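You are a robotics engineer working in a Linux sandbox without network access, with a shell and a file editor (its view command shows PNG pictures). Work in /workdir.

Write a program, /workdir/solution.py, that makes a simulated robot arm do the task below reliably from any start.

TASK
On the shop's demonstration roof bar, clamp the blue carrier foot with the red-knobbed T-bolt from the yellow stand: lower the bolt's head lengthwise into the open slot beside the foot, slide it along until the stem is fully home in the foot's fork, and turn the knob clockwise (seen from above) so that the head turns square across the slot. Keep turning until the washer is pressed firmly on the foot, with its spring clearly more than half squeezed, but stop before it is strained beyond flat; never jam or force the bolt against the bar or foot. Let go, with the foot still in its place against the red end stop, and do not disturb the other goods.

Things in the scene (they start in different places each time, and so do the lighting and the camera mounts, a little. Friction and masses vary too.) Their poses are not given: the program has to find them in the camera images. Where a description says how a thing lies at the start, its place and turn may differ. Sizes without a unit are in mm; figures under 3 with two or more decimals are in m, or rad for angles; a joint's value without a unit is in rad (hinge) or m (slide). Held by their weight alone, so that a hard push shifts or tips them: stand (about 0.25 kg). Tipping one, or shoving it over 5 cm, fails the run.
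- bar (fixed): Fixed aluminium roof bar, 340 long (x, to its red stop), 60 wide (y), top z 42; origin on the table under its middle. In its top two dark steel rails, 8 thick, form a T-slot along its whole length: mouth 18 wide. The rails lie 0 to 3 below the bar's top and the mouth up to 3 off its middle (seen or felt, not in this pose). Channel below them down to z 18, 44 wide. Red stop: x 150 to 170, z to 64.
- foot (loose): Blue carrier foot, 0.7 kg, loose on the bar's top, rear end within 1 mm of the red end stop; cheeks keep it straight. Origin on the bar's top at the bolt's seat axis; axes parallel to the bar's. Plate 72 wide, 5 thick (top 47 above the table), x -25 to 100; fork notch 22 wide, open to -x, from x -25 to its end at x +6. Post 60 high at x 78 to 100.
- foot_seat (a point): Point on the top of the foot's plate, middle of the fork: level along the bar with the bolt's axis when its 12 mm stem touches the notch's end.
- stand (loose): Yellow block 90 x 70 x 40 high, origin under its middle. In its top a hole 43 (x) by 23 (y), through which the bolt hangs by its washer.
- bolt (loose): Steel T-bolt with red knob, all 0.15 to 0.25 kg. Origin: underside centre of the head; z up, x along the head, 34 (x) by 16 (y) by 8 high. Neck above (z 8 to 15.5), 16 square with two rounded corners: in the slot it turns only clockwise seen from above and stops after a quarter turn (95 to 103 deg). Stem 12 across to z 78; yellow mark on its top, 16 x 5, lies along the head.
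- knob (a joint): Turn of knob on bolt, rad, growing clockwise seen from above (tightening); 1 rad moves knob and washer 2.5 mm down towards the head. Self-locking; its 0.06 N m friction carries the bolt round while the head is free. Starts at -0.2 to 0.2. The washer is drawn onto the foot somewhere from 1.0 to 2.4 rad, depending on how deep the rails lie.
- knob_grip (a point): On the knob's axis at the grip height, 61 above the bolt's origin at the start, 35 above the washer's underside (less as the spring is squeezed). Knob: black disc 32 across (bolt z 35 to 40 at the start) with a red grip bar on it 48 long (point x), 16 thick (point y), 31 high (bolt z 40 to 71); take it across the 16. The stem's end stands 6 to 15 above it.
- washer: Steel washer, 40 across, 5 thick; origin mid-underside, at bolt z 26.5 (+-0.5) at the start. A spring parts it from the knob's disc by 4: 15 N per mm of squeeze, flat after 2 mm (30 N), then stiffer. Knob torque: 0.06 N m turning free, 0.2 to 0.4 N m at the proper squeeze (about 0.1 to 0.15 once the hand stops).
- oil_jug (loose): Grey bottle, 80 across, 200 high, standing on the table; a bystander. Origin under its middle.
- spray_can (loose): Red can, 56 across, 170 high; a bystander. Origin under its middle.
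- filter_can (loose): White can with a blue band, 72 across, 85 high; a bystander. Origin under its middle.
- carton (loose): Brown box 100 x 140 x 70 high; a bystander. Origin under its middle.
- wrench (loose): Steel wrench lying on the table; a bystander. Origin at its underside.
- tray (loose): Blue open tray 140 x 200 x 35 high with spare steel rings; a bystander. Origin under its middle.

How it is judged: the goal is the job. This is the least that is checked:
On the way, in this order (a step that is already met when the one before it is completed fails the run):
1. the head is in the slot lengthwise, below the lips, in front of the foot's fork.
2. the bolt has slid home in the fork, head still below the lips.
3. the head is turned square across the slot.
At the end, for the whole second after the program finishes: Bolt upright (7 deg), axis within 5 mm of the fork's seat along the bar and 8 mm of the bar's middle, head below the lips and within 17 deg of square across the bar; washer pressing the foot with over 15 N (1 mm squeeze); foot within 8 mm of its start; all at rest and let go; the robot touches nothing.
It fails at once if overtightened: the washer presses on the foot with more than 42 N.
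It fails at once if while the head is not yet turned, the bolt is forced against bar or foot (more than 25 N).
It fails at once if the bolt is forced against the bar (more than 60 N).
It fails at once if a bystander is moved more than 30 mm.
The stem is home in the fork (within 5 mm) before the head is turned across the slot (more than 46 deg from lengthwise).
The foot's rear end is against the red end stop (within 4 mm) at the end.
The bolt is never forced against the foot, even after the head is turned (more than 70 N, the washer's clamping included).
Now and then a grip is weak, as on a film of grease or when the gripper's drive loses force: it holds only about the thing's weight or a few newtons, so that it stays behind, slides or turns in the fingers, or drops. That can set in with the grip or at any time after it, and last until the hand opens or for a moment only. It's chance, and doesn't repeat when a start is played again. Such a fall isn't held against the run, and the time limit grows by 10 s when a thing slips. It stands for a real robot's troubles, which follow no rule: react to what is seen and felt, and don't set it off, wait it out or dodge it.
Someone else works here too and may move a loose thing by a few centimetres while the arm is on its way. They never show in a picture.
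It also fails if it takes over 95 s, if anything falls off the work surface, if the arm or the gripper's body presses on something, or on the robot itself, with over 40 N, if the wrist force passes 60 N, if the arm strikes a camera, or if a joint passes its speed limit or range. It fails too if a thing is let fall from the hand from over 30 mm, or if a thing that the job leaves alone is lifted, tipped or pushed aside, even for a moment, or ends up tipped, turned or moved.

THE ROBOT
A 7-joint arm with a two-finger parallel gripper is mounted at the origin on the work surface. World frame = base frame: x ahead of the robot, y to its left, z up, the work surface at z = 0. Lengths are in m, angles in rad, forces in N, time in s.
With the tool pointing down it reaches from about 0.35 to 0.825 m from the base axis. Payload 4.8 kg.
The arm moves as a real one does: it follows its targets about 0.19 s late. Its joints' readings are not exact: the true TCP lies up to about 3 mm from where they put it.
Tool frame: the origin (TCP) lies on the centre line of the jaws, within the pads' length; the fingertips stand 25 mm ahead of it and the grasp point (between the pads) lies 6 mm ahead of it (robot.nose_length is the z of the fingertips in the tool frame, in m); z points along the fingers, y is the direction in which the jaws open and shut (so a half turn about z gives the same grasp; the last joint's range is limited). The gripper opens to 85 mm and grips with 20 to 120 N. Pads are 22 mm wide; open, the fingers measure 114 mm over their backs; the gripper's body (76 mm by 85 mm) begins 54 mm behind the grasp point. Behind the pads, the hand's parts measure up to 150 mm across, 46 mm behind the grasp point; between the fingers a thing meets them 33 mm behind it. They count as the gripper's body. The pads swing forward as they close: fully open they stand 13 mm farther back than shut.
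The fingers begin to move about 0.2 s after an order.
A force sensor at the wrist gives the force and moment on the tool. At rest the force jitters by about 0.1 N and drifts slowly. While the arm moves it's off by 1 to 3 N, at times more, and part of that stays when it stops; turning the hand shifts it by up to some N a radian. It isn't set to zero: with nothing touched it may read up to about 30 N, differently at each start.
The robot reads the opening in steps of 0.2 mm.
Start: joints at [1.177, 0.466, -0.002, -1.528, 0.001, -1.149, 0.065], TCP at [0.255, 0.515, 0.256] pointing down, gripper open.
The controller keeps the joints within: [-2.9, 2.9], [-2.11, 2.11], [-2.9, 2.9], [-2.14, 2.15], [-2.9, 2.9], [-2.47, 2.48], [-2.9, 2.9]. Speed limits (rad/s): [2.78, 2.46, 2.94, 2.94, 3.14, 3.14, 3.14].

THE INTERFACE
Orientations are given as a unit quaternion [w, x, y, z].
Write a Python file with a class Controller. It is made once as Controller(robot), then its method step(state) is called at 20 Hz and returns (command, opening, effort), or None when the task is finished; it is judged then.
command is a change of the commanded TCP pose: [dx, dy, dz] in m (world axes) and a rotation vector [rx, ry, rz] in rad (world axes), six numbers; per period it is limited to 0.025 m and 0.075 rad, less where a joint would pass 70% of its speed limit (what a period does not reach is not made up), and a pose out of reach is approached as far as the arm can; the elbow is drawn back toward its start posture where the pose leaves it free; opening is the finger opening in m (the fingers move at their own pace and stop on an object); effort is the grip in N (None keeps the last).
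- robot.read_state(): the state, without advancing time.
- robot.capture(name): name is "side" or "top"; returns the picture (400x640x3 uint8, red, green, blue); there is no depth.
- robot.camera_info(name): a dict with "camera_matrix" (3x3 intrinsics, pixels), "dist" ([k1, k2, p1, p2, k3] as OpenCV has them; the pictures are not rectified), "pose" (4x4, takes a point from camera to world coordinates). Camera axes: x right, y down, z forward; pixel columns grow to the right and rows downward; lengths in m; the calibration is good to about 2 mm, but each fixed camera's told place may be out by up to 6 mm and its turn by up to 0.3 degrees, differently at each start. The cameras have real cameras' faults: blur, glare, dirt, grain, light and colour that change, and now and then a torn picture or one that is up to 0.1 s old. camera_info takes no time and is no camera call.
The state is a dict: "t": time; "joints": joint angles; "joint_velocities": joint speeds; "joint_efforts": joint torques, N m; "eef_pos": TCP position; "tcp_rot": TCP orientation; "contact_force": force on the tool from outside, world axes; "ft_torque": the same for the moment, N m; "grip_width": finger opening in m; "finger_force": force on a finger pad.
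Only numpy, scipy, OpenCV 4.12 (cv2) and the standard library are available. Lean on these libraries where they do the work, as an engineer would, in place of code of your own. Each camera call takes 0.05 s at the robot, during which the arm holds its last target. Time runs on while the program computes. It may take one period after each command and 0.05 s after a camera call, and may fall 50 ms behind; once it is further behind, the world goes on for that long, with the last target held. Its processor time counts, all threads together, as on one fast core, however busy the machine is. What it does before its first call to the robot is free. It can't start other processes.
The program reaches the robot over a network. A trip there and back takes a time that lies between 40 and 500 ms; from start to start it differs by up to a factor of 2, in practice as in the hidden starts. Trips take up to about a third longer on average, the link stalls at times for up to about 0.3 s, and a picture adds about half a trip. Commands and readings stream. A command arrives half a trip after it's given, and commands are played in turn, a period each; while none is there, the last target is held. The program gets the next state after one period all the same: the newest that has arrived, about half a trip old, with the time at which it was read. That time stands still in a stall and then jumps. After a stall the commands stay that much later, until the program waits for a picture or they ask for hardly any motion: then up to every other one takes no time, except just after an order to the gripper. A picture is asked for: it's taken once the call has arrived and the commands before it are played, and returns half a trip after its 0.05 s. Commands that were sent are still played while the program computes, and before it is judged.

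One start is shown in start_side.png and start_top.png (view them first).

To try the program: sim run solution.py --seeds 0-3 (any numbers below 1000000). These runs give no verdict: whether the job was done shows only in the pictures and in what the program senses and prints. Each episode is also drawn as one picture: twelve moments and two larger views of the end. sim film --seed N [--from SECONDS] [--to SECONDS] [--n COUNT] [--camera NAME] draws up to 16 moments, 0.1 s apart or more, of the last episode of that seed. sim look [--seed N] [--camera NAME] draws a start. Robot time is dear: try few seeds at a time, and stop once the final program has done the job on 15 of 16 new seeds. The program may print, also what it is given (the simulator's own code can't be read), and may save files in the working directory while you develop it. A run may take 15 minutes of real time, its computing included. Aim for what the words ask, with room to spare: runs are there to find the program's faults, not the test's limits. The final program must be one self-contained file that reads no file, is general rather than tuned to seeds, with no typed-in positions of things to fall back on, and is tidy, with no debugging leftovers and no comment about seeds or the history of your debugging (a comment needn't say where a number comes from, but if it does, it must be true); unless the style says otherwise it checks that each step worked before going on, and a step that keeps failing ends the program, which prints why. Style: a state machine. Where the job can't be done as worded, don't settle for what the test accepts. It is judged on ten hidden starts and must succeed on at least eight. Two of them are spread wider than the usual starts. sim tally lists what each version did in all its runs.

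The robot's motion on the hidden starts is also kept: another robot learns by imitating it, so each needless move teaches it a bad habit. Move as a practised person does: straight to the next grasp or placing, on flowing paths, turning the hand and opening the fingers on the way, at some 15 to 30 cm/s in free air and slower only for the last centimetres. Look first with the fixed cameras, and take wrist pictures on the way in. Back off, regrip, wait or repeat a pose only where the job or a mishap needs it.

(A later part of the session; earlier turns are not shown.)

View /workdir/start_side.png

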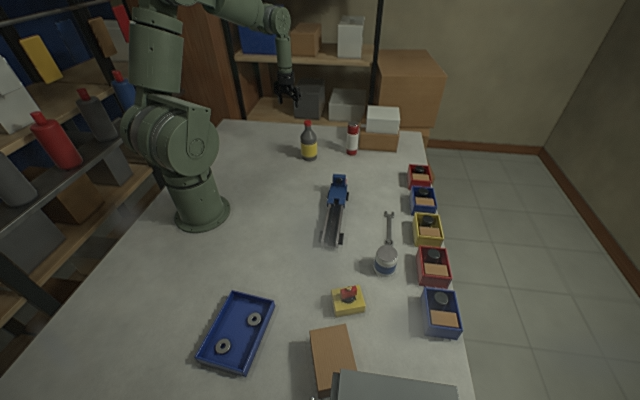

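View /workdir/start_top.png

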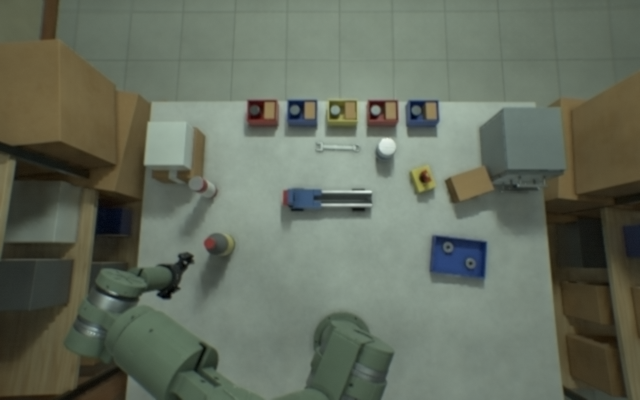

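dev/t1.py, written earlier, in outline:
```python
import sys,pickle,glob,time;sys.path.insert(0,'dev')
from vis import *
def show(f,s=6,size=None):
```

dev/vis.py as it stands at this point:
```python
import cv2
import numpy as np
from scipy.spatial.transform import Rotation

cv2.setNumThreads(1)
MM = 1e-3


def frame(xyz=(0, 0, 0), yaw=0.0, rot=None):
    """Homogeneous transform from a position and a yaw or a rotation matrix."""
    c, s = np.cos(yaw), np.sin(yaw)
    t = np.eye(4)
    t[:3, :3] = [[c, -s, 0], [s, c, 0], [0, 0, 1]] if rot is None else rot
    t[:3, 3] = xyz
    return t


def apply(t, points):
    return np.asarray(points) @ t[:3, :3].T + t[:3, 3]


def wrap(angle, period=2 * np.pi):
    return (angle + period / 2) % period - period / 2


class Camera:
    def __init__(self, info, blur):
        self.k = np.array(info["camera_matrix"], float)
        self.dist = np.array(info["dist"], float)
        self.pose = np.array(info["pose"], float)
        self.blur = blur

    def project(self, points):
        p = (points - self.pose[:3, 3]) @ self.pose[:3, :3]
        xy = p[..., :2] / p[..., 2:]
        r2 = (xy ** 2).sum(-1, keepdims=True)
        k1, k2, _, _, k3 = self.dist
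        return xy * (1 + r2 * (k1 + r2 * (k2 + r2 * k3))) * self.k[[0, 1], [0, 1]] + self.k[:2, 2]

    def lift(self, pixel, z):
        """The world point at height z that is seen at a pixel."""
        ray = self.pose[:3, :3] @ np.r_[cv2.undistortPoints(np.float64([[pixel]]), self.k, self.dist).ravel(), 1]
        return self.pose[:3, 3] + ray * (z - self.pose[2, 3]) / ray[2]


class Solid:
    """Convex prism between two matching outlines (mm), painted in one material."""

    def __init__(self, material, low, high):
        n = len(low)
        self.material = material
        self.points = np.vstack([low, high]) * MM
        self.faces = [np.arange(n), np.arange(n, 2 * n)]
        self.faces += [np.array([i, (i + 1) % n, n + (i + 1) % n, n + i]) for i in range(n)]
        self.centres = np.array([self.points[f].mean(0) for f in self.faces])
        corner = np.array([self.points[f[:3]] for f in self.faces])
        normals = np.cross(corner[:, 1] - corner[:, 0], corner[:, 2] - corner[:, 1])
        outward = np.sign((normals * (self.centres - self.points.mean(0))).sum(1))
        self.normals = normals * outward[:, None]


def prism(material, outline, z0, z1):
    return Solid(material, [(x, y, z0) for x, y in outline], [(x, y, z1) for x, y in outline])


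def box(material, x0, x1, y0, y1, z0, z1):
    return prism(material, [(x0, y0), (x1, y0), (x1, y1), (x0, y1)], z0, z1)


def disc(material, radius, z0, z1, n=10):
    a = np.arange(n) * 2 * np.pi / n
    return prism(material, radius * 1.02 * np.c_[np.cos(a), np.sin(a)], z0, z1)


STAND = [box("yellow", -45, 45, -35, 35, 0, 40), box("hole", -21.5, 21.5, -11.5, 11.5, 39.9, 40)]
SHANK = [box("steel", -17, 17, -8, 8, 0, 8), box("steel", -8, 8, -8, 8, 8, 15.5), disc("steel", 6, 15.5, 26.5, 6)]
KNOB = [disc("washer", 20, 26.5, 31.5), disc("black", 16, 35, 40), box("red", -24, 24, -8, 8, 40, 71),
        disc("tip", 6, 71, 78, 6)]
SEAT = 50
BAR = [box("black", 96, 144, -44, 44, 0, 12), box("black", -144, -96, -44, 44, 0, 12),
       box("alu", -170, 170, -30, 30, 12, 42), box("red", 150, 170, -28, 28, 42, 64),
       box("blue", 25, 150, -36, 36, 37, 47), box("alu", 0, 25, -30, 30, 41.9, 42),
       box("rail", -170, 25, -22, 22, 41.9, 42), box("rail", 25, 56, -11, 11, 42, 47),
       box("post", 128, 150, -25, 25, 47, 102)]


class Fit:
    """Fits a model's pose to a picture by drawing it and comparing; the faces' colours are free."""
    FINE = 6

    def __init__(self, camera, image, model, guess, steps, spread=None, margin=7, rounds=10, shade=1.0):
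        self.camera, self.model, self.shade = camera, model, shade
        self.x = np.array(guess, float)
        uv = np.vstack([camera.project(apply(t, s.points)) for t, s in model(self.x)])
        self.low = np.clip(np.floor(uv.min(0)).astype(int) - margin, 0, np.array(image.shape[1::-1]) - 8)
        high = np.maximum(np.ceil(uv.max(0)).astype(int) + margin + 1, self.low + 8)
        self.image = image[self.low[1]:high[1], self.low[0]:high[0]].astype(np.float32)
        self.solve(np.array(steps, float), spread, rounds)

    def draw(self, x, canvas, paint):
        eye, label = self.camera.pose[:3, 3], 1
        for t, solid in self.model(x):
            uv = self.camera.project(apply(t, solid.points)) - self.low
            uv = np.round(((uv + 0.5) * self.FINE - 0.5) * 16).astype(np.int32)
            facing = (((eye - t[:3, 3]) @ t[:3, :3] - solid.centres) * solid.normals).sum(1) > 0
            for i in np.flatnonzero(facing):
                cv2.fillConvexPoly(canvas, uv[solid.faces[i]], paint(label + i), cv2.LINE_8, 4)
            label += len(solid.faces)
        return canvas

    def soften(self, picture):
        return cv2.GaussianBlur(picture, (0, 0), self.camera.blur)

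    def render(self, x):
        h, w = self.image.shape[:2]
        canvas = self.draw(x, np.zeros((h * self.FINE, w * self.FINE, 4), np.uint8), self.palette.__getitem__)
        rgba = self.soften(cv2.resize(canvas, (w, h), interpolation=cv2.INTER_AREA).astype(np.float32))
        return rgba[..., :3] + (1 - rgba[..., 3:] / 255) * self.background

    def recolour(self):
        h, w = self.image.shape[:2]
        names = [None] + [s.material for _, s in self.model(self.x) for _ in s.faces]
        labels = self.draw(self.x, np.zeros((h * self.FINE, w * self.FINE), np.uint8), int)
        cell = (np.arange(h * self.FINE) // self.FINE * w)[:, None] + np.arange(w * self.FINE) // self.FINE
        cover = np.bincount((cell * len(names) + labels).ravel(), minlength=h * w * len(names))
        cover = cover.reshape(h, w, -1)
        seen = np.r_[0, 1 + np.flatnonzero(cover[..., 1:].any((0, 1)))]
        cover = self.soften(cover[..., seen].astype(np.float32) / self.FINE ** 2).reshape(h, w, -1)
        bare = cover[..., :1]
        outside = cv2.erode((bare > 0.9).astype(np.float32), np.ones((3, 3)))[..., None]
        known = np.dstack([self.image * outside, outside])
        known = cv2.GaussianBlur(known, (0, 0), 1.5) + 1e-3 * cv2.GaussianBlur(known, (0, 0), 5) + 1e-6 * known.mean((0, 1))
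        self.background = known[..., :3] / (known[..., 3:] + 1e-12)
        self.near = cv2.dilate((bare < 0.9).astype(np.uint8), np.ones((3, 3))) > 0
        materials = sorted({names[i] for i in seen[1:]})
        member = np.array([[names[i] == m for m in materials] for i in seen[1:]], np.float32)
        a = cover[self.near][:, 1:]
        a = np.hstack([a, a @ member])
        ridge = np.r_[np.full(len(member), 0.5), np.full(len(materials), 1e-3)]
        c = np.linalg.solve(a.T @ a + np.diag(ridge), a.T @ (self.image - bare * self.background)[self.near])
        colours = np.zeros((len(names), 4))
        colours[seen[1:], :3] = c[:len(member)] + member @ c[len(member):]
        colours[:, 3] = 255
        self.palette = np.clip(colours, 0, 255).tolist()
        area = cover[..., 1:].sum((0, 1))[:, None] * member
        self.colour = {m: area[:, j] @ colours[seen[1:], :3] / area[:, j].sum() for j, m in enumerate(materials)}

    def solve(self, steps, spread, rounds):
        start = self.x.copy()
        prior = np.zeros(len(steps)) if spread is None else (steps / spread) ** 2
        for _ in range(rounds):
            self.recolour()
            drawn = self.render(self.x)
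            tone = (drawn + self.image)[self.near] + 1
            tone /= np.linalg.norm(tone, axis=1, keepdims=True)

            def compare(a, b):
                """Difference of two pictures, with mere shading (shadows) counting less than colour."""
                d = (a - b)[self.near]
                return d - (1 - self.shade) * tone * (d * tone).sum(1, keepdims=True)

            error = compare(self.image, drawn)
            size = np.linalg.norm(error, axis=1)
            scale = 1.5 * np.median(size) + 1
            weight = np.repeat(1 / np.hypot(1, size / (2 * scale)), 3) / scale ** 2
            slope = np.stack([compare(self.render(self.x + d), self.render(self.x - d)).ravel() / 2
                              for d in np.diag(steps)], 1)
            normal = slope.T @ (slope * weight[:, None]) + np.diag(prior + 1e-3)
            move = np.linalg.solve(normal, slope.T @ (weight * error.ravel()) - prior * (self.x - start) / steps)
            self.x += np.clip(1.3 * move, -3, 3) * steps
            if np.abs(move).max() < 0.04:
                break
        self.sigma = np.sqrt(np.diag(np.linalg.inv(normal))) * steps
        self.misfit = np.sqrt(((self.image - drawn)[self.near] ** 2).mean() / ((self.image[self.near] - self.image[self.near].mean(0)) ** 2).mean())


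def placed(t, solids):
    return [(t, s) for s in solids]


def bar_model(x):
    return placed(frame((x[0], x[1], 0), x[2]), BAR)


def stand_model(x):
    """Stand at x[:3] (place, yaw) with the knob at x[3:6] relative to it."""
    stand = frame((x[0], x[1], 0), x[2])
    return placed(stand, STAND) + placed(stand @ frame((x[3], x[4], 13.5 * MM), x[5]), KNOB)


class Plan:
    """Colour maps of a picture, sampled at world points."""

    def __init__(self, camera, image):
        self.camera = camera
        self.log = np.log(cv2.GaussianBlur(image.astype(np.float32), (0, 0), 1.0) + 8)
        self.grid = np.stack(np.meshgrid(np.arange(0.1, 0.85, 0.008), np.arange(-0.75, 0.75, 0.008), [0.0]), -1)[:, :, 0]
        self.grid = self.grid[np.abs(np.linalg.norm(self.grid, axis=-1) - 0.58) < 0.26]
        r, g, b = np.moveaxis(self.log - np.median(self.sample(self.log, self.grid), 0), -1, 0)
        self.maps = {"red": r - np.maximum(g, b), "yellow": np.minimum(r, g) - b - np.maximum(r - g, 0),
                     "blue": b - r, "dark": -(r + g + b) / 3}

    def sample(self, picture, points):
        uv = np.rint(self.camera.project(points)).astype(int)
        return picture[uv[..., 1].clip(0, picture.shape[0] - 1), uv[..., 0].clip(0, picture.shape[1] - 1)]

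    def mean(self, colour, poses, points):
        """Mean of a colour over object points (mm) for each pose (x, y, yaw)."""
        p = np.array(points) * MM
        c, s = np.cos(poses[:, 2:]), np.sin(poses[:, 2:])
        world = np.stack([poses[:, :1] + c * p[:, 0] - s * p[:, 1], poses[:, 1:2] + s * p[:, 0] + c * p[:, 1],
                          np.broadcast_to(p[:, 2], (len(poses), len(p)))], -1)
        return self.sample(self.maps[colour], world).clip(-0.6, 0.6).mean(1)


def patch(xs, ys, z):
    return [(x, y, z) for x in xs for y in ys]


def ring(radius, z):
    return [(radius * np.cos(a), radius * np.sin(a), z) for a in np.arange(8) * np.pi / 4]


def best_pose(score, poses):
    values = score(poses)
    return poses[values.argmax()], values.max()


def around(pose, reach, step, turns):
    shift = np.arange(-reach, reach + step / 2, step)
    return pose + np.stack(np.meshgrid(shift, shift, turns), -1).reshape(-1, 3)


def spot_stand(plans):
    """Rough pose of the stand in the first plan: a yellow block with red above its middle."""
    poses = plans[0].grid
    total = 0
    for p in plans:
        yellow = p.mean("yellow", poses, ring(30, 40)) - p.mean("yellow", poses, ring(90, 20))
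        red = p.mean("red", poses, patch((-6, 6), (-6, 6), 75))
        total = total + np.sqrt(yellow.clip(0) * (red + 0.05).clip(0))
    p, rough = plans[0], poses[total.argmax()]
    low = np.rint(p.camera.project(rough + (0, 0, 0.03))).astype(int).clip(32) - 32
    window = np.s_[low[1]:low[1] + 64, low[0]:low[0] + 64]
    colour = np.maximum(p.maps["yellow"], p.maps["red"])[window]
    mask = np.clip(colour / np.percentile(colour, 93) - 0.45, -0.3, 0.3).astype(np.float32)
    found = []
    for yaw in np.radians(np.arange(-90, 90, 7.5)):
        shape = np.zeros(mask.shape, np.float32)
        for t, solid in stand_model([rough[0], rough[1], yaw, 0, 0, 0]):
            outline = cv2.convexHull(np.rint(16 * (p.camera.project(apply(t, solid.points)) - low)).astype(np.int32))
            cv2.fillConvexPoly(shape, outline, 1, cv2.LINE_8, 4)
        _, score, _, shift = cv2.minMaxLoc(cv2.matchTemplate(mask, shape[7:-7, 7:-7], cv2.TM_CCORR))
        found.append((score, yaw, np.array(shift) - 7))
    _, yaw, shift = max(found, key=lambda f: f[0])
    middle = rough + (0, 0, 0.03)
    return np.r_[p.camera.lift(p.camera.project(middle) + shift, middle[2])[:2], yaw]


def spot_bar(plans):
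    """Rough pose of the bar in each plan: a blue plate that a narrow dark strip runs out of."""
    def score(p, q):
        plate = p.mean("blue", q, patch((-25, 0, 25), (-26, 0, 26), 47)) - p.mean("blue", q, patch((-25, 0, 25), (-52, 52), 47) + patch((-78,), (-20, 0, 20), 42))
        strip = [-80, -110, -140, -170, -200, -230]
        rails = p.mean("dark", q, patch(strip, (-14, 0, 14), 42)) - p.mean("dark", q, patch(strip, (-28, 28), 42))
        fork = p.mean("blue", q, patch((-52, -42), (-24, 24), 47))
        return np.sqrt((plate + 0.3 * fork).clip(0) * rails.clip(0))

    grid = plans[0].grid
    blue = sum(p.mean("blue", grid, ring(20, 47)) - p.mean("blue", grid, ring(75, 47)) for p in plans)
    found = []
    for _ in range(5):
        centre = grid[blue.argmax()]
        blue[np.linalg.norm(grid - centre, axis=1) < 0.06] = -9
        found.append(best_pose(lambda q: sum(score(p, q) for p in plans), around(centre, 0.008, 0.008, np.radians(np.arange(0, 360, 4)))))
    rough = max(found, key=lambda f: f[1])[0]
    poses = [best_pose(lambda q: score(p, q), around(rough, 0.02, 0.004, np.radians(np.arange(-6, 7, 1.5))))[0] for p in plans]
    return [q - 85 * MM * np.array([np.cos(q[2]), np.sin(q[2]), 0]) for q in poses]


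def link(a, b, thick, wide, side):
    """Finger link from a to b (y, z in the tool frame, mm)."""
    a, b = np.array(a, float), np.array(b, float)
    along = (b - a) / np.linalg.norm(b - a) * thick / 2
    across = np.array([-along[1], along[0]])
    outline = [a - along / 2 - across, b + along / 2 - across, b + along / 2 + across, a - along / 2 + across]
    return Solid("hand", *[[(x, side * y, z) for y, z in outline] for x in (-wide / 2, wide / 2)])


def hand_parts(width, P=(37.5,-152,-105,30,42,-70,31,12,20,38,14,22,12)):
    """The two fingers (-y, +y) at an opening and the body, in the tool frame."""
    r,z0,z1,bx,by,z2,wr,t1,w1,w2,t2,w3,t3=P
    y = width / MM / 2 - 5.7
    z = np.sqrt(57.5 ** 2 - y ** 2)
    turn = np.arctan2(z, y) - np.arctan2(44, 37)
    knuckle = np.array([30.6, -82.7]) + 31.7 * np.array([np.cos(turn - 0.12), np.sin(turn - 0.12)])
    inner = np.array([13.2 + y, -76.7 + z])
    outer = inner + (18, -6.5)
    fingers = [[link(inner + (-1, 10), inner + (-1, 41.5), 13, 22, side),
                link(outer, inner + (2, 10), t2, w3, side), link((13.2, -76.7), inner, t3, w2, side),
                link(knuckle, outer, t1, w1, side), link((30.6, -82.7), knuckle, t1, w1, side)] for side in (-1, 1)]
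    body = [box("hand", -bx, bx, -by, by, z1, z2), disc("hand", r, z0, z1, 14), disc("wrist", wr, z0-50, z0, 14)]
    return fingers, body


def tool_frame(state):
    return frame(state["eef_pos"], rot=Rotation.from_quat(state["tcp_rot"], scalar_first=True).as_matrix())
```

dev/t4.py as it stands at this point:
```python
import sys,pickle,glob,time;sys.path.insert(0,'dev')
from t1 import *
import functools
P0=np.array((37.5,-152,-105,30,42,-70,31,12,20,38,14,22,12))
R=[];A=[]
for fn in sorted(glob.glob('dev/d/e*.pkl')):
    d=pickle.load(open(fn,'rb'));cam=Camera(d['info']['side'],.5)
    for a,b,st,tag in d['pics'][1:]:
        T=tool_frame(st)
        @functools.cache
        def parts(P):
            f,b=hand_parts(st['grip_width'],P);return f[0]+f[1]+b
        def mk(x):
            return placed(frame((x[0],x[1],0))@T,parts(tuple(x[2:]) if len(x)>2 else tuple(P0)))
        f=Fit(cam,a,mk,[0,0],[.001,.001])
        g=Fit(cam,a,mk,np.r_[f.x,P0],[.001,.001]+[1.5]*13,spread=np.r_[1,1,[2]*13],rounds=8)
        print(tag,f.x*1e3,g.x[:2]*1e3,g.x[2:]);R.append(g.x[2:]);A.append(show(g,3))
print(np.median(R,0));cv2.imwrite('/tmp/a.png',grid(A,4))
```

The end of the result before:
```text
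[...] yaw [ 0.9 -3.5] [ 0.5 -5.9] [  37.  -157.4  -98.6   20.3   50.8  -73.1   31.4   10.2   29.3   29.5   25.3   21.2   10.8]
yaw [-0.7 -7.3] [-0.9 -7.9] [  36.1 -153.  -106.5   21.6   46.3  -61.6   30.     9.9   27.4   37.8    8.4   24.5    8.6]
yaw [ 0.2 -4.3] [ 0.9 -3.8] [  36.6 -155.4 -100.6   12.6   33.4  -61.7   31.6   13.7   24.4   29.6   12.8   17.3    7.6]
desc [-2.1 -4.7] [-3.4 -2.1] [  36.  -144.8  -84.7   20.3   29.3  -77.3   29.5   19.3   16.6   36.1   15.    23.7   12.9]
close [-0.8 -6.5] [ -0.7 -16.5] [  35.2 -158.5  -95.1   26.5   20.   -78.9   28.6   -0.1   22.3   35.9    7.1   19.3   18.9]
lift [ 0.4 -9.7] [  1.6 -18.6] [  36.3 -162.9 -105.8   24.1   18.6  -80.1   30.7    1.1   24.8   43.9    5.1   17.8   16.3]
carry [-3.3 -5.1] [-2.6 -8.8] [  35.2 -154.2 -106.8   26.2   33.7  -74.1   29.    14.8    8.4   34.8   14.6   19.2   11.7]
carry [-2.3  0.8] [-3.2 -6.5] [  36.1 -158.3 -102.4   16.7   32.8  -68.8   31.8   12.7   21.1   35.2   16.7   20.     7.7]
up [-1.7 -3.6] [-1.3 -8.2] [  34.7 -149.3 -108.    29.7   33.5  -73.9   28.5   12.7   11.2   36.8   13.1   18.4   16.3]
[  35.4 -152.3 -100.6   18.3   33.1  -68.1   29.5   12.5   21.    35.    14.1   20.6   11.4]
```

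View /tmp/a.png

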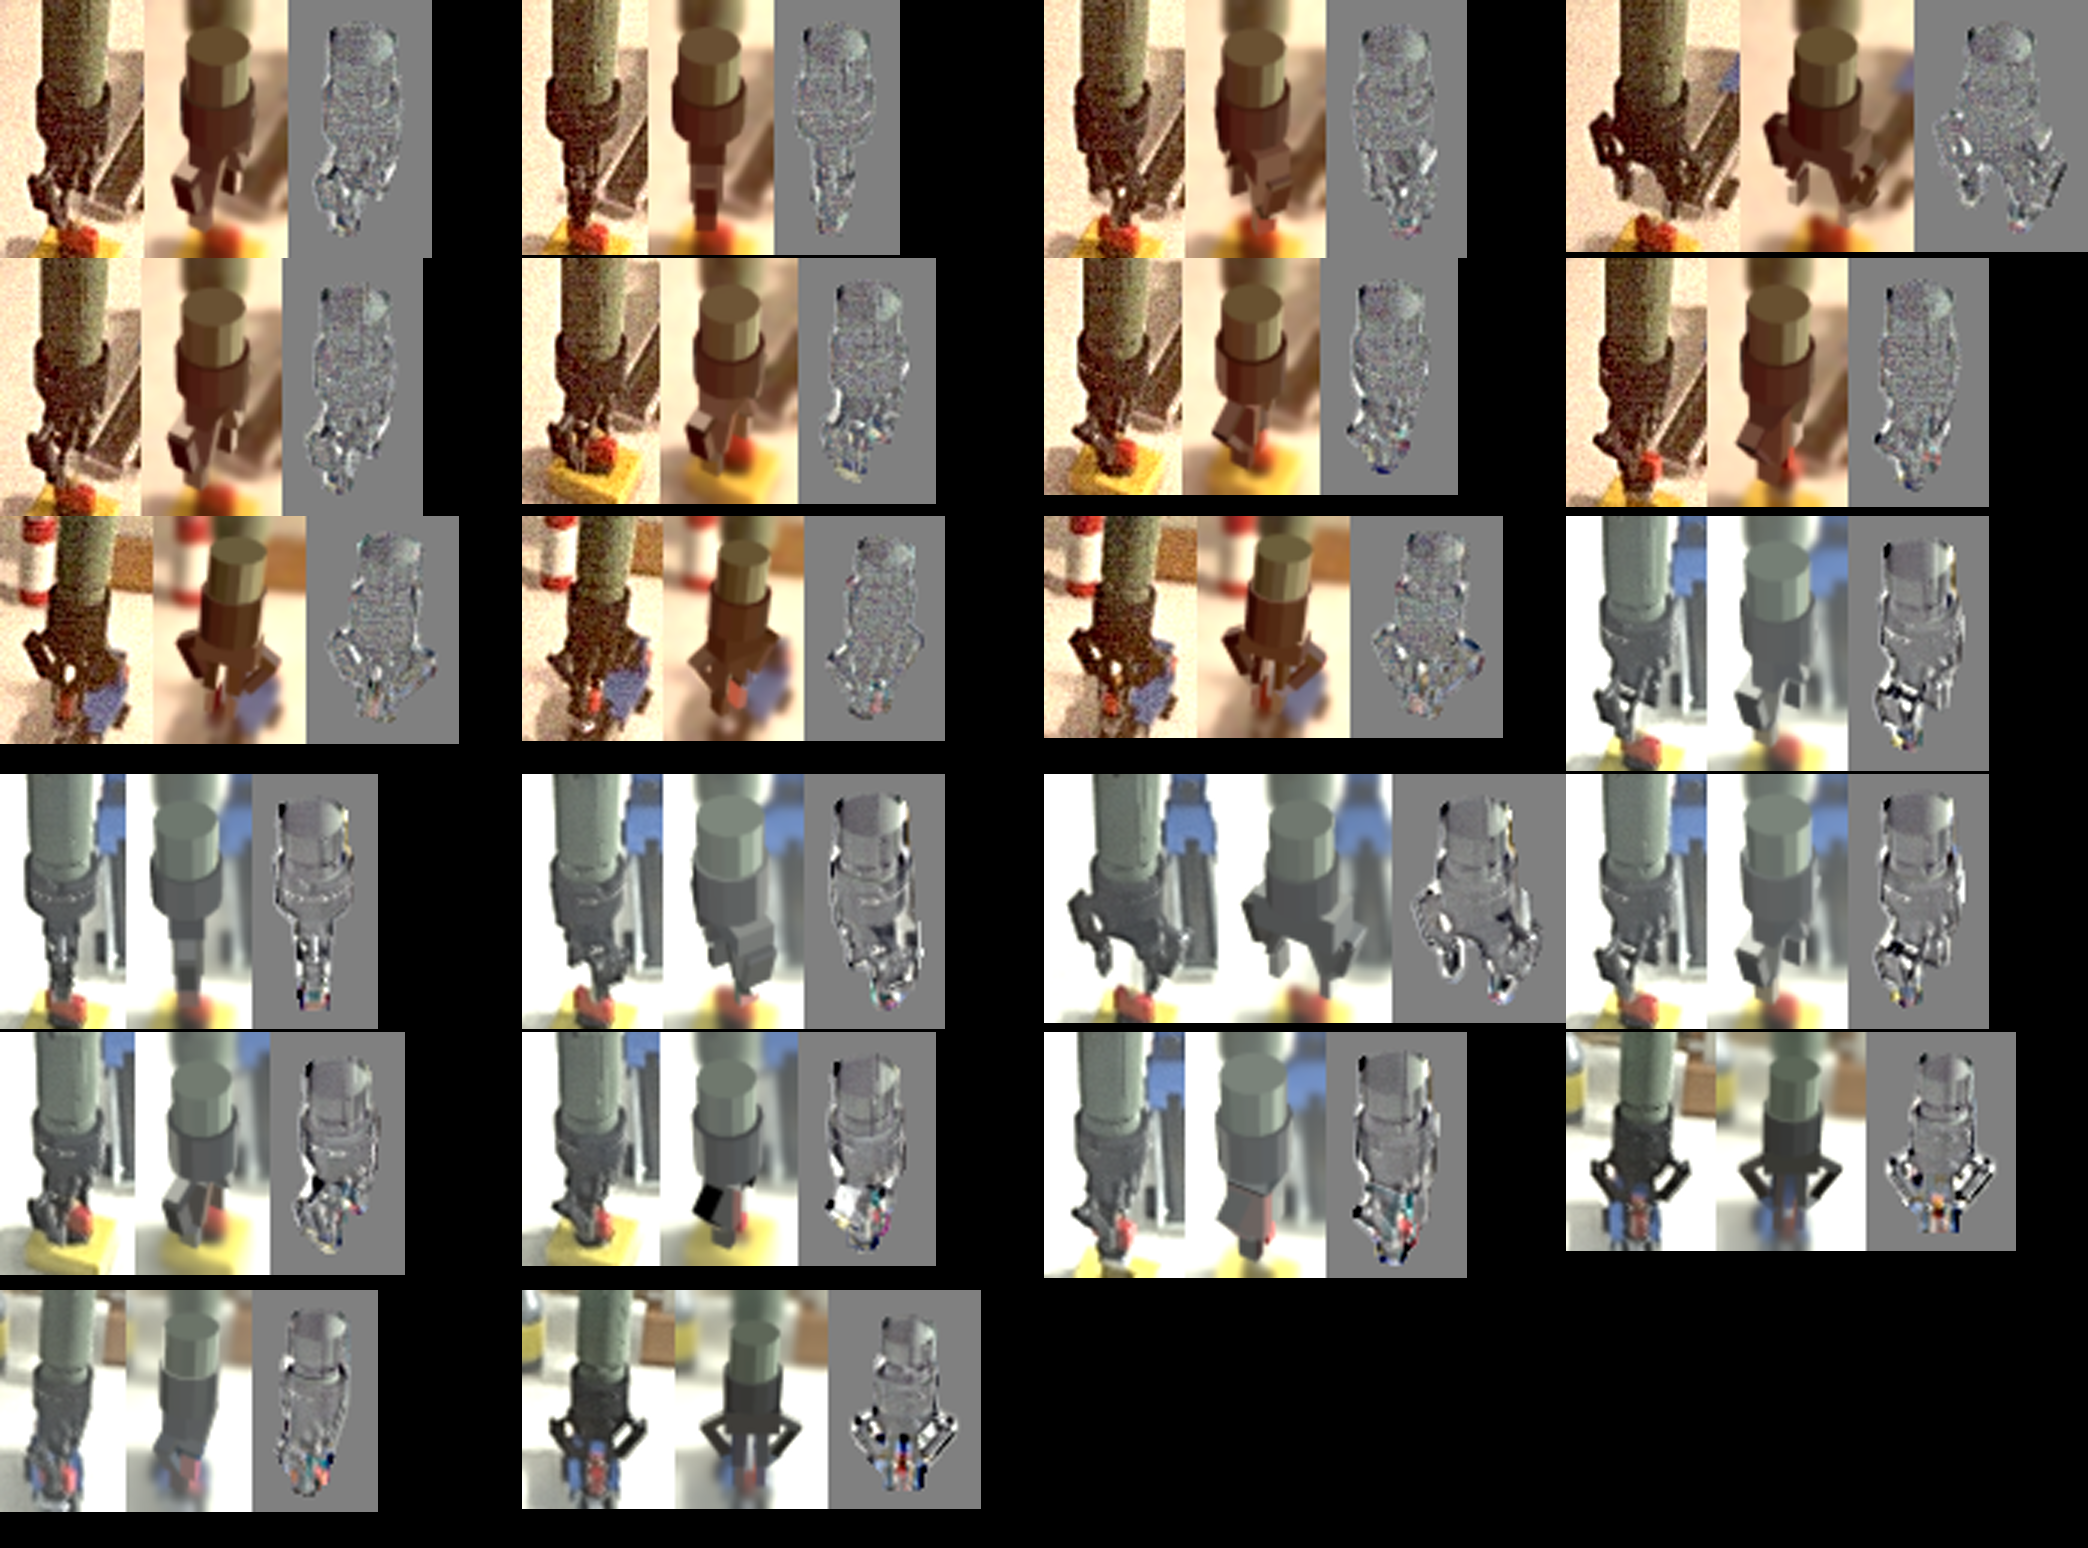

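```bash
cd /workdir; python3 - <<'E'
s=open('dev/vis.py').read()
s=s.replace("rounds=10, shade=1.0):","rounds=10, shade=1.0, backdrop=None):")
s=s.replace("""        self.image = image[self.low[1]:high[1], self.low[0]:high[0]].astype(np.float32)
""","""        window = np.s_[self.low[1]:high[1], self.low[0]:high[0]]
        self.image = image[window].astype(np.float32)
        self.backdrop = np.ones_like(self.image) if backdrop is None else backdrop[window].astype(np.float32) + 1
""")
s=s.replace("np.dstack([self.image * outside, outside])","np.dstack([self.image, self.backdrop]) * outside")
s=s.replace("self.background = known[..., :3] / (known[..., 3:] + 1e-12)","self.background = self.backdrop * known[..., :3] / (known[..., 3:] + 1e-12)")
s=s.replace("np.full(len(member), 0.5)",'[300 if names[i] == "hand" else 0.5 for i in seen[1:]]')
a=s.index('def hand_parts');b=s.index('def tool_frame')
s=s[:a]+'''P0=dict(r=36,z0=-152,z1=-103,bx=19,by=35,z2=-68,wr=30,t1=11,w1=20,w2=35,t2=13,w3=21,t3=9,pt=11,pw=21,pl=41.5,kl=31.7,ka=-12,t0=11,w0=20,oy=18,oz=-6.5,dz=0,b2x=28,b2y=40,z3=-90)
def hand_parts(width, P=P0):
    """The two fingers (-y, +y) at an opening and the body, in the tool frame."""
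    globals().update(P)
    y = width / MM / 2 - 5.7
    z = np.sqrt(57.5 ** 2 - y ** 2)
    turn = np.arctan2(z, y) - np.arctan2(44, 37)
    knuckle = np.array([30.6, -82.7+dz]) + kl * np.array([np.cos(turn + ka/100), np.sin(turn + ka/100)])
    inner = np.array([13.2 + y, -76.7 + z+dz])
    outer = inner + (oy, oz)
    fingers = [[link(inner + (-7.5+pt/2, 10), inner + (-7.5+pt/2, pl), pt, pw, side),
                link(outer, inner + (2, 10), t2, w3, side), link((13.2, -76.7+dz), inner, t3, w2, side),
                link(knuckle, outer, t1, w1, side), link((30.6, -82.7+dz), knuckle, t0, w0, side)] for side in (-1, 1)]
    body = [box("hand", -bx, bx, -by, by, z1, z2),box("hand", -b2x, b2x, -b2y, b2y, z1-15, z3), disc("hand", r, z0, z1, 14), disc("wrist", wr, z0-45, z0, 14)]
    return fingers, body


'''+s[b:]
open('dev/vis.py','w').write(s)
E
cat > dev/t4.py <<'E'
import sys,pickle,glob,time;sys.path.insert(0,'dev')
from t1 import *
import functools,vis
from multiprocessing import Pool
K=list(P0);P=np.array([P0[k] for k in K],float)
@functools.cache
def parts(w,P): return hand_parts(w,dict(zip(K,P)))
V=[]
for n,fn in enumerate(sorted(glob.glob('dev/d/e*.pkl'))):
    d=pickle.load(open(fn,'rb'));cam=Camera(d['info']['side'],.5)
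    for a,b,st,tag in d['pics'][1:]:
        if tag not in('desc','close','lift'): V.append((cam,a,d['pics'][0][0],st,tag,n))
def one(a):
    i,P,x0=a
    cam,im,bg,st,tag,n=V[i];T=tool_frame(st)
    def mk(x):
        f,b=parts(st['grip_width'],tuple(x[2:]) if len(x)>2 else tuple(P));t=frame((x[0],x[1],0))@T
        near=int((cam.pose[:3,3]-T[:3,3])@T[:3,1]>0)
        bolt=placed(t@frame((0,0,.067),rot=np.diag([1,-1,-1])),SHANK+KNOB) if st['grip_width']<.02 else []
        return placed(t,f[1-near])+bolt+placed(t,f[near]+b)
    f=Fit(cam,im,mk,[0,0],[.001,.001],backdrop=bg)
    x=np.r_[f.x,P];e=(f.image-f.render(x))[f.near];sz=np.linalg.norm(e,axis=1);sc=1.5*np.median(sz)+1;w=np.repeat(1/np.hypot(1,sz/2/sc),3)/sc**2
    S=np.stack([(f.render(x+d)-f.render(x-d))[f.near].ravel()/2 for d in np.diag([.001,.001]+[1.]*len(P))],1)
    H=S.T@(S*w[:,None]);g=S.T@(w*e.ravel());G=H[2:,:2]@np.linalg.inv(H[:2,:2])
    return f.x,H[2:,2:]-G@H[:2,2:],g[2:]-G@g[:2],show(f,3),f.misfit
Pi=P.copy();lam=np.array([1e4 if k=='dz' else 5 for k in K])
with Pool(4) as p:
  for it in range(12):
    r=p.map(one,[(i,P,0) for i in range(len(V))])
    P=P+np.clip(1.5*np.linalg.solve(sum(x[1] for x in r)+np.diag(lam),sum(x[2] for x in r)-lam*(P-Pi)),-2,2);print(np.mean([x[4] for x in r]))
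for v,x in zip(V,r):print(v[4:],x[0]*1e3)
print({k:round(float(v),1) for k,v in zip(K,P)});cv2.imwrite('/tmp/a.png',grid([x[3] for x in r[:24]],4))
E
OMP_NUM_THREADS=1 python3 dev/t4.py
```

View /tmp/a.png

```text
0.585326
0.5362241
0.49358183
0.46652174
0.45135164
0.44307786
0.44109377
0.44072443
0.4388748
0.43699
0.43631256
0.43636337
('yaw', 0) [-4.7 -2.7]
('yaw', 0) [-4.9 -2.3]
('yaw', 0) [-4.1 -4. ]
('yaw', 0) [-3.9 -3.9]
('yaw', 0) [-5.6 -3.7]
('carry', 0) [-5.2 -6.1]
('carry', 0) [-4.9 -4.9]
('up', 0) [-4.5 -1.4]
('yaw', 1) [-2.8 -6.9]
('yaw', 1) [-3.  -5.7]
('yaw', 1) [-2.1 -8.9]
('yaw', 1) [ -2.2 -10.8]
('yaw', 1) [-0.1 -7.7]
('carry', 1) [ -2.1 -11.3]
('carry', 1) [ -3.8 -10. ]
('up', 1) [ -1.2 -10.3]
{'r': 35.2, 'z0': -150.3, 'z1': -103.1, 'bx': 16.6, 'by': 27.7, 'z2': -60.8, 'wr': 28.7, 't1': 9.6, 'w1': 23.1, 'w2': 27.5, 't2': 7.6, 'w3': 15.5, 't3': 8.3, 'pt': 8.7, 'pw': 17.7, 'pl': 39.6, 'kl': 31.2, 'ka': -10.9, 't0': 9.1, 'w0': 11.6, 'oy': 17.9, 'oz': -6.9, 'dz': -0.0, 'b2x': 17.7, 'b2y': 29.9, 'z3': -91.9}
```

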